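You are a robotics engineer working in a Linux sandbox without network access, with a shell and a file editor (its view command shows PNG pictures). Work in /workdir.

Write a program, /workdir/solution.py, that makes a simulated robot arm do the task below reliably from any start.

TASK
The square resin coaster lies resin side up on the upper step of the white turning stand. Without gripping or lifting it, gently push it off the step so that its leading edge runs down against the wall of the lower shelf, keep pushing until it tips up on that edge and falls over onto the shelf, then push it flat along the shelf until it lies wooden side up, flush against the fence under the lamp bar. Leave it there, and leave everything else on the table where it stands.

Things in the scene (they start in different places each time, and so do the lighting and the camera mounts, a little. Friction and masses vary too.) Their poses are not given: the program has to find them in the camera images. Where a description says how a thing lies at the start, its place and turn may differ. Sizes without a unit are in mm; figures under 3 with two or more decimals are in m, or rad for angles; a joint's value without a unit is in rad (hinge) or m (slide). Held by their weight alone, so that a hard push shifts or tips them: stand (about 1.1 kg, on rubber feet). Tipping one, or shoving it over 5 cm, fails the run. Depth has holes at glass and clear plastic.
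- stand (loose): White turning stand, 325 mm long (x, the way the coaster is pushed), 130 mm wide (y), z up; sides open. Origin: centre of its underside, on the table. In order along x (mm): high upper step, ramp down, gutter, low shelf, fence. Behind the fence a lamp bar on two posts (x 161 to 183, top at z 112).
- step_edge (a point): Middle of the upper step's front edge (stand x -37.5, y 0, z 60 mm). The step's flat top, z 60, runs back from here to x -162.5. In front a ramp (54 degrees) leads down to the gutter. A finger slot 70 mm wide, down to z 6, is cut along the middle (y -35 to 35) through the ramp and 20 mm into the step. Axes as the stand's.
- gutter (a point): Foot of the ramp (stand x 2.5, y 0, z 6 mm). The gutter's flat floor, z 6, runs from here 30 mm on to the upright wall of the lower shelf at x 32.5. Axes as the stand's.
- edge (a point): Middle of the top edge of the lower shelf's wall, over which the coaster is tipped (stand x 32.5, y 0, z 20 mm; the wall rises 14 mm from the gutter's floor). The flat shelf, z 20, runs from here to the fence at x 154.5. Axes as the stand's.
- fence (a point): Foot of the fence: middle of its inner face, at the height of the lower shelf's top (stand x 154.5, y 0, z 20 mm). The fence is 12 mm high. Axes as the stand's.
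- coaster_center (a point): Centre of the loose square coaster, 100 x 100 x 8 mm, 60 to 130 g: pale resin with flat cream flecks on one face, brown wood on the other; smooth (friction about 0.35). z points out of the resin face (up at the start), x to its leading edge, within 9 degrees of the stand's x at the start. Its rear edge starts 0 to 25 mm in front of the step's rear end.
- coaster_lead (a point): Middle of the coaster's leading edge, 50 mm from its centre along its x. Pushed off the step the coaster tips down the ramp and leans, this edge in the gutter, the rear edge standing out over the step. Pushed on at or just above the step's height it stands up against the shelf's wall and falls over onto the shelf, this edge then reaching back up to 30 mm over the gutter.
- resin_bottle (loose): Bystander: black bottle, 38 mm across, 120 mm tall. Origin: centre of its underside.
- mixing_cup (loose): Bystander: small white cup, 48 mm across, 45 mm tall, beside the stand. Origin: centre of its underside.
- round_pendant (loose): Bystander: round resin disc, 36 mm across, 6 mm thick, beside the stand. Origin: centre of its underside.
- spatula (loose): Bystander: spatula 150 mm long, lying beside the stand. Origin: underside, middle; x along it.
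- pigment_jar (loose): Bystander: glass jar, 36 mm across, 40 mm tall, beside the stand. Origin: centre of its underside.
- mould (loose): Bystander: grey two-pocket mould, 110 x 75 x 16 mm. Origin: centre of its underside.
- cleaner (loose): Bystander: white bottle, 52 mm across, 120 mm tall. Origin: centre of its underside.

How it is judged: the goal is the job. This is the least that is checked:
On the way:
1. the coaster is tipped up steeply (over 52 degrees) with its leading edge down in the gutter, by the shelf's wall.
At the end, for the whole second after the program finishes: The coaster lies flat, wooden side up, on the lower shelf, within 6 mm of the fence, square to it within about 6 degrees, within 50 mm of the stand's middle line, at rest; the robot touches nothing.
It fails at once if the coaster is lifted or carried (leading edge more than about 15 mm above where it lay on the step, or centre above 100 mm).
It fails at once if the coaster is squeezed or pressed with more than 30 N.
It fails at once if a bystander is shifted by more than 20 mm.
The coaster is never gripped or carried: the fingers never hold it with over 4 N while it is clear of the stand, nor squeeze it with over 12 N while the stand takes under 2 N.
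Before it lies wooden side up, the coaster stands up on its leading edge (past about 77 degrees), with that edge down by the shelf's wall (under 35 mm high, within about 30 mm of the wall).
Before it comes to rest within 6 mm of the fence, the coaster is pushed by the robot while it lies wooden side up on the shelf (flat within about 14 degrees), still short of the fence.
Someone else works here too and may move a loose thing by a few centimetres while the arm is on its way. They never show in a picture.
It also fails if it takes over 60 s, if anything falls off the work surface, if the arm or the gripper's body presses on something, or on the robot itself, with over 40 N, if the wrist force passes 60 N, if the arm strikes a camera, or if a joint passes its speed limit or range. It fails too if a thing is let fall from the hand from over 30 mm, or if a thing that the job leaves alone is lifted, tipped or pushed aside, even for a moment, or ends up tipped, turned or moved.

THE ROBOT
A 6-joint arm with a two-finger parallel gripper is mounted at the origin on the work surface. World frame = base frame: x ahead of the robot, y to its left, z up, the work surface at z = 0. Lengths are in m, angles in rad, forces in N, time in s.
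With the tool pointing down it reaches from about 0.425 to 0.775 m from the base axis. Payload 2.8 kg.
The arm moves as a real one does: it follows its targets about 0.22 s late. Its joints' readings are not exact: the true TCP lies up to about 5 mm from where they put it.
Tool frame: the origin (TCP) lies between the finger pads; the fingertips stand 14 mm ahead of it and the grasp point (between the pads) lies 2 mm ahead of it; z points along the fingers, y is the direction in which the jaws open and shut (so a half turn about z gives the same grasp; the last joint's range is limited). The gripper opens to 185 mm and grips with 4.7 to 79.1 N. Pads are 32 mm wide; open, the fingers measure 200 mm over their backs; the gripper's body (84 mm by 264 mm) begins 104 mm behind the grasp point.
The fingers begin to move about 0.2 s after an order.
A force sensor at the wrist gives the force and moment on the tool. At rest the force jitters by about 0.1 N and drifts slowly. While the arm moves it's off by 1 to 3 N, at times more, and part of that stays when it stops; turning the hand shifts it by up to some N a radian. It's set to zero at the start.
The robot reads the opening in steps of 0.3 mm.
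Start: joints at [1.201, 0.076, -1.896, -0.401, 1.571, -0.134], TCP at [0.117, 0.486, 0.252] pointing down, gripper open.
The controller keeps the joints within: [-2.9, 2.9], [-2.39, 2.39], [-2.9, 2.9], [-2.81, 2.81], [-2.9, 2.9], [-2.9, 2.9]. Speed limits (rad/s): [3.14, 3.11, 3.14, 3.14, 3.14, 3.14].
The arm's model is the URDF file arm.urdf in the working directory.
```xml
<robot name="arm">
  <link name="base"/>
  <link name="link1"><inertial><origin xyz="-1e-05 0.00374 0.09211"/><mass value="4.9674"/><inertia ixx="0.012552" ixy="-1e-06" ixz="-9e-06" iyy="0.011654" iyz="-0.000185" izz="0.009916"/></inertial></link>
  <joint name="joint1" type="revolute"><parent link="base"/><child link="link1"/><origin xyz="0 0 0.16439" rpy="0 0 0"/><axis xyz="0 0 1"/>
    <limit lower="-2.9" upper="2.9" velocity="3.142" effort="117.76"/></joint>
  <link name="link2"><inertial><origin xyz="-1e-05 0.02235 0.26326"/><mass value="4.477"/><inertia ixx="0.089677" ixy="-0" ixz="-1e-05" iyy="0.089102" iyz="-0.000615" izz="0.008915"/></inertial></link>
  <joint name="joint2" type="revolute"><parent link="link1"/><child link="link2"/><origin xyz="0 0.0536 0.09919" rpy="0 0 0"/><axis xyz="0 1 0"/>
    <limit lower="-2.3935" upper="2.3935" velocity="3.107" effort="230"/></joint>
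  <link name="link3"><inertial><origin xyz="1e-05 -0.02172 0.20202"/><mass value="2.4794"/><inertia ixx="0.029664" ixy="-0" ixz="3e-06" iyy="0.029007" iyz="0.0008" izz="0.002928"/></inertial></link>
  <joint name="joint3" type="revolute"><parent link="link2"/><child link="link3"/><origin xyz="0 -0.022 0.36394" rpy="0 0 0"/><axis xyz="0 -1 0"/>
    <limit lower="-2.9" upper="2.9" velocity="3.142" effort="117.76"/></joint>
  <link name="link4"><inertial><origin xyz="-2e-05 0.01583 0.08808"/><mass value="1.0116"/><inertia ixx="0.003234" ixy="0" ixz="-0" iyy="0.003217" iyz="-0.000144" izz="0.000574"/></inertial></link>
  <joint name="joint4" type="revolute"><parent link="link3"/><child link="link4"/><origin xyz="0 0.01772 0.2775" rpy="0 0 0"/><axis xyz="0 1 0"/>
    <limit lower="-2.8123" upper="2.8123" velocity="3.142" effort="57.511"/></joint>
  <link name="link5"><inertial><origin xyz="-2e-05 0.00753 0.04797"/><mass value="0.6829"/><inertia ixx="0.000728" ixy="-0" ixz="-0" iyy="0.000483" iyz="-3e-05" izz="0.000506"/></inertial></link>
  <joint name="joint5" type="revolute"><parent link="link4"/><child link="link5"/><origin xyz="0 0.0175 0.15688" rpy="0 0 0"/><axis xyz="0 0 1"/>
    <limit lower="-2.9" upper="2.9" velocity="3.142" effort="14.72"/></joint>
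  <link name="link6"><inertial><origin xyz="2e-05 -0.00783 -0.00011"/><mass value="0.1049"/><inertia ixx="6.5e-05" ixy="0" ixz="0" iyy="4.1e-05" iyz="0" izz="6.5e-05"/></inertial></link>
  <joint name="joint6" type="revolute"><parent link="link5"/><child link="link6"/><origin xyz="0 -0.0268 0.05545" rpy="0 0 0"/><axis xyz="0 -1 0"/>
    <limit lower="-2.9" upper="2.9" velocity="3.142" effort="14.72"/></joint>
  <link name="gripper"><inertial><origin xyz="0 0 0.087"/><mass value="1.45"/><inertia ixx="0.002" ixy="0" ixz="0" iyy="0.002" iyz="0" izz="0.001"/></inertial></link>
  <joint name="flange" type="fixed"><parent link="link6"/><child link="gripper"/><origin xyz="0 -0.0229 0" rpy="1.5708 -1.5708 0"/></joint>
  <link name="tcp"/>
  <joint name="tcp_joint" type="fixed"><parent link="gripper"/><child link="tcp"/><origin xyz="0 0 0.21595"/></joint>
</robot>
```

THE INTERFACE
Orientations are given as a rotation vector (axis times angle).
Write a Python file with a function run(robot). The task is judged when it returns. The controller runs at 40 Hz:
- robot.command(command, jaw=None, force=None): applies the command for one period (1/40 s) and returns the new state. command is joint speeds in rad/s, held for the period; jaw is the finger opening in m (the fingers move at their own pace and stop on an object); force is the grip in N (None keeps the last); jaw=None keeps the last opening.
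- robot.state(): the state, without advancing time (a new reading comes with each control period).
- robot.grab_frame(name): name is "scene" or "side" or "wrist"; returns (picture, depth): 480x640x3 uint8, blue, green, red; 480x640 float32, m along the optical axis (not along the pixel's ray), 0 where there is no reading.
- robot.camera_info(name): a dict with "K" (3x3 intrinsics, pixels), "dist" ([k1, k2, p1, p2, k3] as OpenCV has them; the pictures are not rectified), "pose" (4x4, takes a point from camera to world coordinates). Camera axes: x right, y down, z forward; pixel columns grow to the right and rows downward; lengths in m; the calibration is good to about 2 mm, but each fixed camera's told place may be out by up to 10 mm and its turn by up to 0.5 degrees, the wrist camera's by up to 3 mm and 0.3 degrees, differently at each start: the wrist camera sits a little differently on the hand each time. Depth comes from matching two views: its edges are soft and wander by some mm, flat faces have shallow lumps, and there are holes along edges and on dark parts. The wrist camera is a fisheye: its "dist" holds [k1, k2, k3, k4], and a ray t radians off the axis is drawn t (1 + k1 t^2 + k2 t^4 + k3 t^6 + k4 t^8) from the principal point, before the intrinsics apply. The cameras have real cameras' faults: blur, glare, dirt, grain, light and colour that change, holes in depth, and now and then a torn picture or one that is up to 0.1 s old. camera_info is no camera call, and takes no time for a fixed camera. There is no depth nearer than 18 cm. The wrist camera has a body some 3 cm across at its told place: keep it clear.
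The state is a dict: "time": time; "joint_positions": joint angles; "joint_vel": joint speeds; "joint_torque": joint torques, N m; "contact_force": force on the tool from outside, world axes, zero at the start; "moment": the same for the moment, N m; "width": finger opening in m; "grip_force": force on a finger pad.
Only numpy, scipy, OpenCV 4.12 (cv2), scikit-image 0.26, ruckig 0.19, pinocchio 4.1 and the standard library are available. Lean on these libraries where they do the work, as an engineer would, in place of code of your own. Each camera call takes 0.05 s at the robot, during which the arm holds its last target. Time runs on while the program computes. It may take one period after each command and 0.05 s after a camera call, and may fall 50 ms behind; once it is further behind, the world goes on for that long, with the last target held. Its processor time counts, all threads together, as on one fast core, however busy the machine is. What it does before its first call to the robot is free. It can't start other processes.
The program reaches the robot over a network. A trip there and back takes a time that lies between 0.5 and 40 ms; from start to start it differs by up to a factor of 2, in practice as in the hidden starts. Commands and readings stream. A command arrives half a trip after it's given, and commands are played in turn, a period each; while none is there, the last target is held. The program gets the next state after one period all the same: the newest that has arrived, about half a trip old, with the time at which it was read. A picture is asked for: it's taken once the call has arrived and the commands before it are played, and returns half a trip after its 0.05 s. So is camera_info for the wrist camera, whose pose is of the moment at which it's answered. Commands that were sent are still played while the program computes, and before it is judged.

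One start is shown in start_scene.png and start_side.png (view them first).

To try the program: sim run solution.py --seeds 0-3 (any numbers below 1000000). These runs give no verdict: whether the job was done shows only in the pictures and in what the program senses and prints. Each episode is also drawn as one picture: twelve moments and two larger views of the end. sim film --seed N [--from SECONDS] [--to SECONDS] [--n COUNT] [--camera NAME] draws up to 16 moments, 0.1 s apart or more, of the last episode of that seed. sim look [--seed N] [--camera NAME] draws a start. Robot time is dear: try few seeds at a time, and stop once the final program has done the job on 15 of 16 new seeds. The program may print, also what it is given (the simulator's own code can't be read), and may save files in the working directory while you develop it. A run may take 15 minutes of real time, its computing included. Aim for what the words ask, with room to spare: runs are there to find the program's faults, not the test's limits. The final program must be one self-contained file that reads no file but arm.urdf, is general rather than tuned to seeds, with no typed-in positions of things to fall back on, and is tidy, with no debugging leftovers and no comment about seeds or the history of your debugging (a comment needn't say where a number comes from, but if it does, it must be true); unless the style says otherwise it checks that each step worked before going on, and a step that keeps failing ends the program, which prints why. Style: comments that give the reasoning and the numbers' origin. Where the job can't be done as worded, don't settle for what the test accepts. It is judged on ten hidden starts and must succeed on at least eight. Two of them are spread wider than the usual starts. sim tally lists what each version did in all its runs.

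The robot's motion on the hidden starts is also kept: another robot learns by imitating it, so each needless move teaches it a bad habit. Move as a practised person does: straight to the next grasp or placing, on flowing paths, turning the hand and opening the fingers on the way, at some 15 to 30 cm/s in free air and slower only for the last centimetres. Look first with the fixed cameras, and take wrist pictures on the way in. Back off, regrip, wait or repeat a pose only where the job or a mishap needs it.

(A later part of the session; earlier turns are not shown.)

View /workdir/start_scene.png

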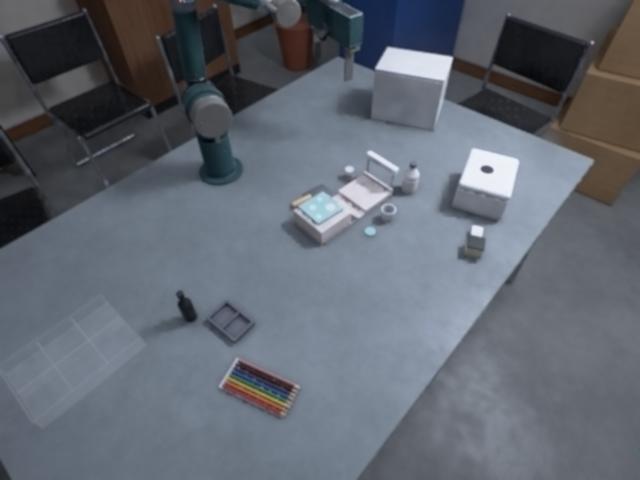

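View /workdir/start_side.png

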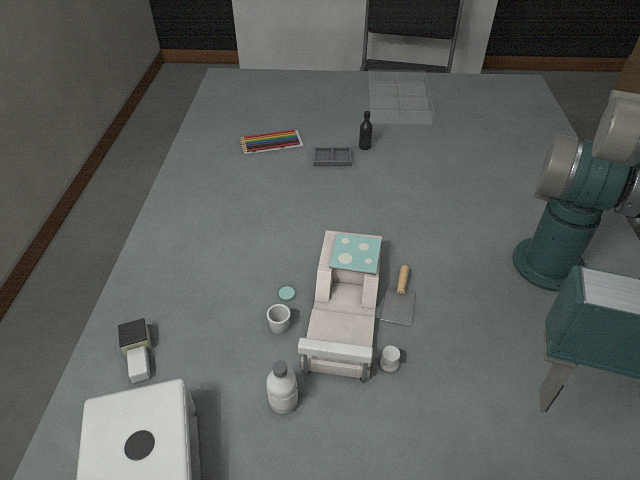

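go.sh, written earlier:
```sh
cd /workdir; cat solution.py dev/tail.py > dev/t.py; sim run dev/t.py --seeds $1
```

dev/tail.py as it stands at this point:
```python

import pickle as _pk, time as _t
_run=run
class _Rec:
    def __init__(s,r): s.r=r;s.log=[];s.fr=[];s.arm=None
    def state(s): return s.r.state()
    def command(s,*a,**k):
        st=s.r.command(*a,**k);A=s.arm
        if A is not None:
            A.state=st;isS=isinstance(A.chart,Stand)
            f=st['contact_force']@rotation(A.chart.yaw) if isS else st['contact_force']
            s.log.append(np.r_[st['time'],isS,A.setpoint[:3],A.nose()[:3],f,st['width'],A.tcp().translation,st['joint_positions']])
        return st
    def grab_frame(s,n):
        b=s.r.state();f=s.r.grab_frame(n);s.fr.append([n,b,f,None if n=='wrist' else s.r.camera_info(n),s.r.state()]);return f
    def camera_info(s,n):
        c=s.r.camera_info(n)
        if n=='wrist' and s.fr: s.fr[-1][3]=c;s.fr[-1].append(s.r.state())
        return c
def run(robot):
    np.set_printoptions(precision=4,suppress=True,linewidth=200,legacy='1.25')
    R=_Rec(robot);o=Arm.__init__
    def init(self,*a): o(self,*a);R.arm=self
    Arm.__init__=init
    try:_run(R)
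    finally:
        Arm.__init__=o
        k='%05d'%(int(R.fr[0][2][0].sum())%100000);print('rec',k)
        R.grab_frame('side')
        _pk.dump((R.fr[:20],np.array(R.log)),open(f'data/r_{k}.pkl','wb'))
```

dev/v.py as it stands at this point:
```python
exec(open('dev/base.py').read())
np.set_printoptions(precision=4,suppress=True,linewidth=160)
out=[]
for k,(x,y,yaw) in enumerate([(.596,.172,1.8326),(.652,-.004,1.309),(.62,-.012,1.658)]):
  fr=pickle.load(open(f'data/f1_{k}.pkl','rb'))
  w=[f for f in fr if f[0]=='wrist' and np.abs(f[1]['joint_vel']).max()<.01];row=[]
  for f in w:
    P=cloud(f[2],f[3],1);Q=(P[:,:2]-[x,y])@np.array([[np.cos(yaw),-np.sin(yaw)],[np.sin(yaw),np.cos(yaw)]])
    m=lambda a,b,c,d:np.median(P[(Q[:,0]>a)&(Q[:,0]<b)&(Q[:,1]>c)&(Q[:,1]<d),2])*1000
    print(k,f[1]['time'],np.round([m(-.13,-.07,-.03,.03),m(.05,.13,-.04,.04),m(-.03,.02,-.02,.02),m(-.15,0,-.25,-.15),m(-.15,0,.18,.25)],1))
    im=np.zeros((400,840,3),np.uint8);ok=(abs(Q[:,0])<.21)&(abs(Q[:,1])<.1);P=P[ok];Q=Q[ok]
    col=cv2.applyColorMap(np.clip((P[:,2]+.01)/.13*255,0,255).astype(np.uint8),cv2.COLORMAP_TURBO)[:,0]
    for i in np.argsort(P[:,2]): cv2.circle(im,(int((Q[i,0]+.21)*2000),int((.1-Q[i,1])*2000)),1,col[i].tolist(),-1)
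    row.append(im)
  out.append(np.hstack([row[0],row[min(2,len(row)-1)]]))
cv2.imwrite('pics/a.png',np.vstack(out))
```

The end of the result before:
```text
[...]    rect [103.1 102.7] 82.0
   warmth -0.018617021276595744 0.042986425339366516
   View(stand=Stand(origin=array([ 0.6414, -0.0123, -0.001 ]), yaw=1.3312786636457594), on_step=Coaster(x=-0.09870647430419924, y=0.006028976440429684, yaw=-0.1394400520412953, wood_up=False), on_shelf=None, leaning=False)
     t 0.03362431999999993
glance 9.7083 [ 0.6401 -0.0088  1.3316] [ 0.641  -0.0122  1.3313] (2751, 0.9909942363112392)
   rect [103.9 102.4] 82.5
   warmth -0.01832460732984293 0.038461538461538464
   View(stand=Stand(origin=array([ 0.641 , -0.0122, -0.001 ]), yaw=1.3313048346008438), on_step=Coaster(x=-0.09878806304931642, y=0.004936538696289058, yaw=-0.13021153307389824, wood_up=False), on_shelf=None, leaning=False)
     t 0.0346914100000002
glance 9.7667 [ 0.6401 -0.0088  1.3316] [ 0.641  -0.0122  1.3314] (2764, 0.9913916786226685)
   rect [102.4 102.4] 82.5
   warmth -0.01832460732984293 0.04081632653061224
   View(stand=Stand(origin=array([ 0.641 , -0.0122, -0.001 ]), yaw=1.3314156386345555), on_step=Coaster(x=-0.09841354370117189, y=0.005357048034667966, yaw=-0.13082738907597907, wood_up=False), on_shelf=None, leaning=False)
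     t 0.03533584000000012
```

```bash
cd /workdir; rm data/e1_0.pkl; sh dev/go.sh 0-0; sh dev/go.sh 2-2
```

```text
seed 0: ran (15.94 s, 0.16 s of it while the program computed)
  peaks (forces smoothed over 0.04 s; joint_speed as a share of its limit): {'wrist_N': 5.84, 'joint_speed': 0.15}
  printed:
    survey [ 0.588  -0.084   1.2217] [ 0.5887 -0.0851  1.2778] (1662, 0.9228206551915602)
    glance 4.5083 [ 0.5847 -0.1051  1.2778] [ 0.588  -0.0969  1.2908] (2826, 0.9573170731707317)
       rect [101.1 101.3] 3.7
       warmth -0.006122448979591836 0.016227180527383367
       View(stand=Stand(origin=array([ 0.588 , -0.0969, -0.0024]), yaw=1.2908201182726706), on_step=Coaster(x=-0.0944413986206055, y=0.010101661682128907, yaw=0.06512517016220387, wood_up=False), on_shelf=None, leaning=False)
    glance 5.6583 [ 0.592  -0.0849  1.2908] [ 0.5908 -0.0868  1.2951] (2134, 0.9879629629629629)
       rect [100.  102.5] 2.2
       warmth -0.006122448979591836 0.012072434607645875
       View(stand=Stand(origin=array([ 0.5908, -0.0868, -0.0014]), yaw=1.2951004166606699), on_step=Coaster(x=-0.09427809143066408, y=0.01048944091796876, yaw=0.03795644544262374, wood_up=False), on_shelf=None, leaning=False)
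    True
    True
    True
    glance 9.7917 [ 0.5868 -0.0828  1.1904] [ 0.5928 -0.0881  1.2994] (1934, 0.9531789058649581)
       rect [101.  99.] 90.0
       warmth 0.3085399449035813 0.08454106280193237
       View(stand=Stand(origin=array([ 0.5928, -0.0881, -0.001 ]), yaw=1.299368358515833), on_step=None, on_shelf=Coaster(x=0.0555, y=0.0010000000000000009, yaw=0.0, wood_up=True), leaning=False)
    True
    True
    True
    False [ 0.0563 -0.0007  0.0237 -0.0002]
    glance 14.5917 [ 0.5888 -0.0921  1.2994] [ 0.591  -0.0899  1.2885] (1359, 0.881894873458793)
       rect [101.  99.] 90.0
       warmth 0.30446927374301674 0.018292682926829267
       View(stand=Stand(origin=array([ 0.591 , -0.0899, -0.0007]), yaw=1.2885254685671985), on_step=None, on_shelf=Coaster(x=0.10550000000000001, y=0.0, yaw=0.0, wood_up=True), leaning=False)
    rec 34322
seed 0 drawn, picture: /workdir/pics/film_5_0.png
1 run
seed 2: ran (15.57 s, 0.22 s of it while the program computed)
  peaks (forces smoothed over 0.04 s; joint_speed as a share of its limit): {'wrist_N': 4.99, 'joint_speed': 0.15}
  printed:
    survey [ 0.652  -0.004   1.3963] [ 0.6521 -0.0048  1.3316] (1694, 0.8696098562628337)
    glance 4.1667 [ 0.6401 -0.0328  1.3316] [ 0.6403 -0.0234  1.3317] (2338, 0.9605587510271159)
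       rect [101.4 100.5] 83.7
       warmth -0.023195876288659795 0.044186046511627906
       View(stand=Stand(origin=array([ 0.6403, -0.0234, -0.002 ]), yaw=1.3317164968871873), on_step=Coaster(x=-0.09837804412841798, y=0.005097572326660152, yaw=-0.11065713961193693, wood_up=False), on_shelf=None, leaning=False)
    glance 5.3167 [ 0.6363 -0.0114  1.3317] [ 0.6412 -0.012   1.3337] (2546, 0.9910471000389256)
       rect [103.8 101.7] 83.4
       warmth -0.015189873417721518 0.035634743875278395
       View(stand=Stand(origin=array([ 0.6412, -0.012 , -0.0013]), yaw=1.3337089433726426), on_step=Coaster(x=-0.09785649108886721, y=0.005598457336425777, yaw=-0.11444015994039448, wood_up=False), on_shelf=None, leaning=False)
    True
    True
    True
    glance 9.475 [ 0.6532 -0.008   1.4384] [ 0.6422 -0.0119  1.3292] (2363, 0.9648836259697836)
       rect [100.  98.] 90.0
       warmth 0.2247191011235955 0.05660377358490566
       View(stand=Stand(origin=array([ 0.6422, -0.0119, -0.0009]), yaw=1.3291953698002201), on_step=None, on_shelf=Coaster(x=0.056, y=0.006499999999999992, yaw=0.0, wood_up=True), leaning=False)
    True
    True
    True
    False [ 0.0565 -0.0008  0.0238 -0.0003]
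    glance 14.225 [ 0.6382 -0.0159  1.3292] [ 0.6422 -0.0145  1.3371] (1515, 0.8975118483412322)
       rect [102.  98.] 90.0
       warmth 0.16917293233082706 0.05721393034825871
       View(stand=Stand(origin=array([ 0.6422, -0.0145, -0.0005]), yaw=1.3371095457338384), on_step=None, on_shelf=Coaster(x=0.10600000000000001, y=0.006499999999999992, yaw=0.0, wood_up=True), leaning=False)
    rec 50801
seed 2 drawn, picture: /workdir/pics/film_6_2.png
1 run
```

```bash
cd /workdir; cat > dev/pl.py <<'E'
import pickle,sys,cv2,numpy as np
ims=[]
for k in sys.argv[1:]:
    fr,L=pickle.load(open(f'data/r_{k}.pkl','rb'))
    W=1500;T=L[-1,0]+.2;t=L[:,0]
    def panel(ys,lo,hi,step,name,H=170):
        im=np.full((H,W,3),255,np.uint8);Y=lambda v:(H-(v-lo)/(hi-lo)*H)
        for g in np.arange(np.ceil(lo/step)*step,hi,step):cv2.line(im,(0,int(Y(g))),(W,int(Y(g))),(220,)*3);cv2.putText(im,'%g'%round(g,3),(0,int(Y(g))),0,.35,(0,0,0))
        for s in range(int(T)+1):cv2.line(im,(int(s/T*W),0),(int(s/T*W),H),(220,)*3);cv2.putText(im,str(s),(int(s/T*W),H-2),0,.35,(0,0,0))
        for y,c in zip(ys,[(0,0,255),(0,160,0),(255,0,0),(0,0,0)]):cv2.polylines(im,[np.c_[t/T*W,Y(y)].astype(np.int32)],False,c)
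        cv2.putText(im,k+name,(40,12),0,.5,(0,0,0));im[-1]=0;return im
    v=np.linalg.norm(np.gradient(L[:,12:15],t+np.arange(len(t))*1e-6,axis=0),axis=1)
    ims+=[panel([L[:,5]*L[:,1],L[:,6]*L[:,1],L[:,7]],-.2,.15,.05,' xyz'),panel(L[:,8:11].T,-6,6,2,' F'),panel([v],0,.35,.1,' v',110)]
    S=L[:,1]>0
    for a,b in((-.15,-.05),(0.0,.045)):
        m=S&(L[:,5]>a)&(L[:,5]<b)&(abs(L[:,4]-(.063 if a<0 else .023))<.002);print(k,'z',L[m,7].min(),L[m,7].max())
cv2.imwrite('pics/a.png',np.vstack(ims))
E
python dev/pl.py 34322 50801; sim film --seed 0 --from 7 --to 12.5 --n 16 --camera side
```

View /workdir/pics/a.png

```text
34322 z 0.06337314390541719 0.0656797428277433
34322 z 0.022516427637069125 0.024109099053375993
50801 z 0.06275138530210675 0.06604445858180122
50801 z 0.022370686349920798 0.0240989183864293
picture: /workdir/pics/part_0_0.png
```

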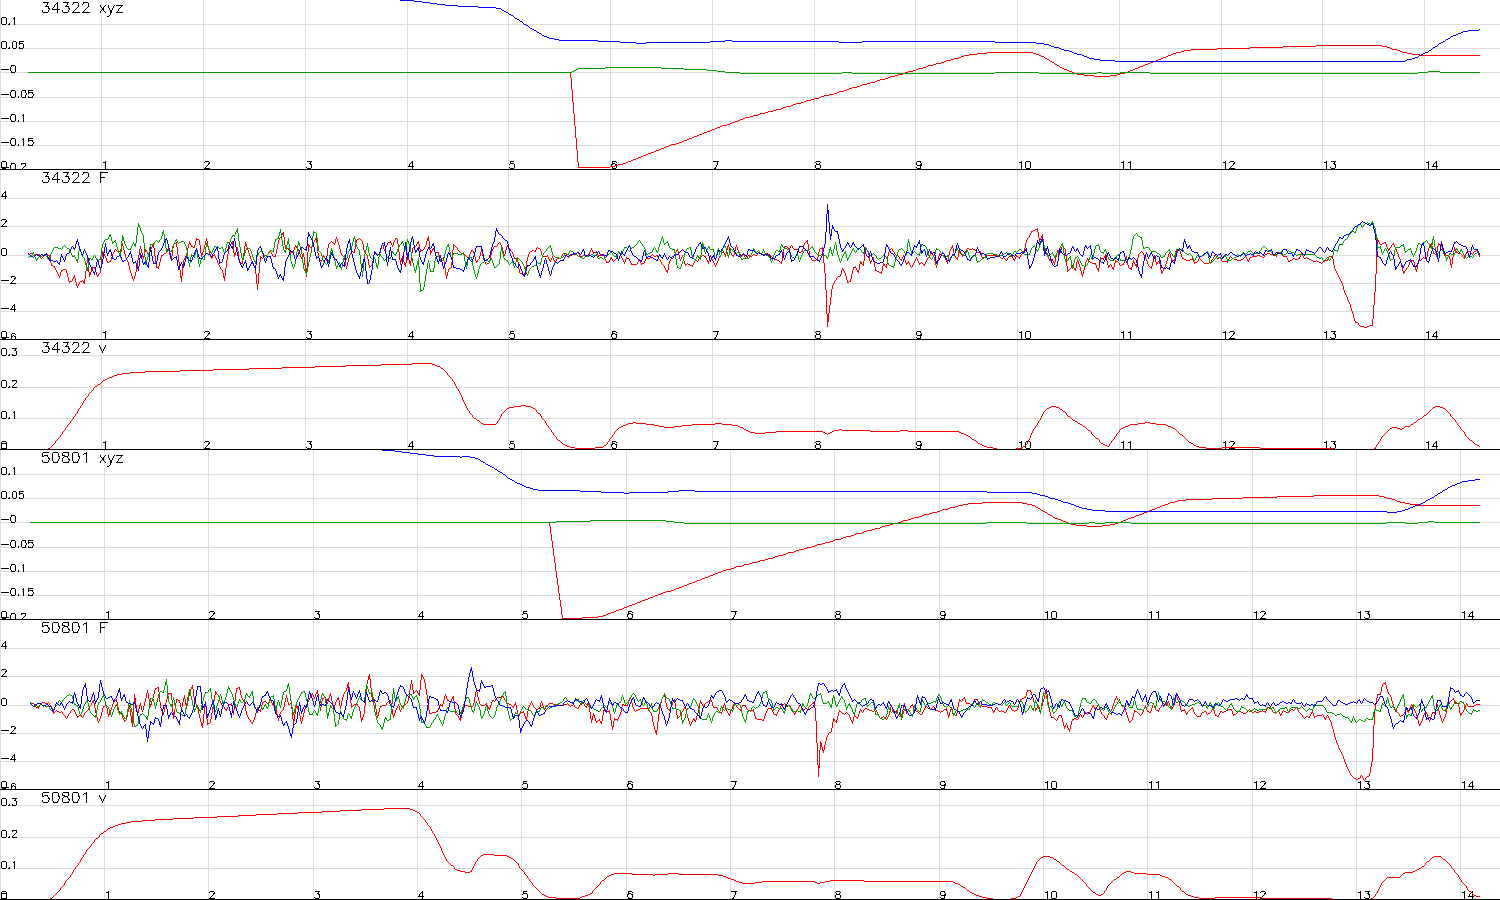

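View /workdir/pics/part_0_0.png

```bash
cd /workdir; cat > dev/w.py <<'E'
import pickle,sys,cv2,numpy as np
rows=[]
for k in sys.argv[1:]:
    fr,L=pickle.load(open(f'data/r_{k}.pkl','rb'))
    w=[f for f in fr if f[0]=='wrist'];w=(w+w[-1:]*4)[:5] if len(w)>4 else (w+w[-1:]*4)[:4];w=w[:4] if len(w)==4 else w[1:]
    a=[];b=[]
    for f in w:
        im,dp=f[2];c=cv2.applyColorMap(np.clip((dp-.15)/.25*255,0,255).astype(np.uint8),cv2.COLORMAP_TURBO);c[dp==0]=0
        a.append(im[20:310,220:420]);b.append(c[20:310,220:420])
    rows.append(np.hstack(a+b))
cv2.imwrite('pics/b.png',cv2.resize(np.vstack(rows),None,fx=1.2,fy=1.2))
E
python dev/w.py 34322 50801
```

View /workdir/pics/b.png

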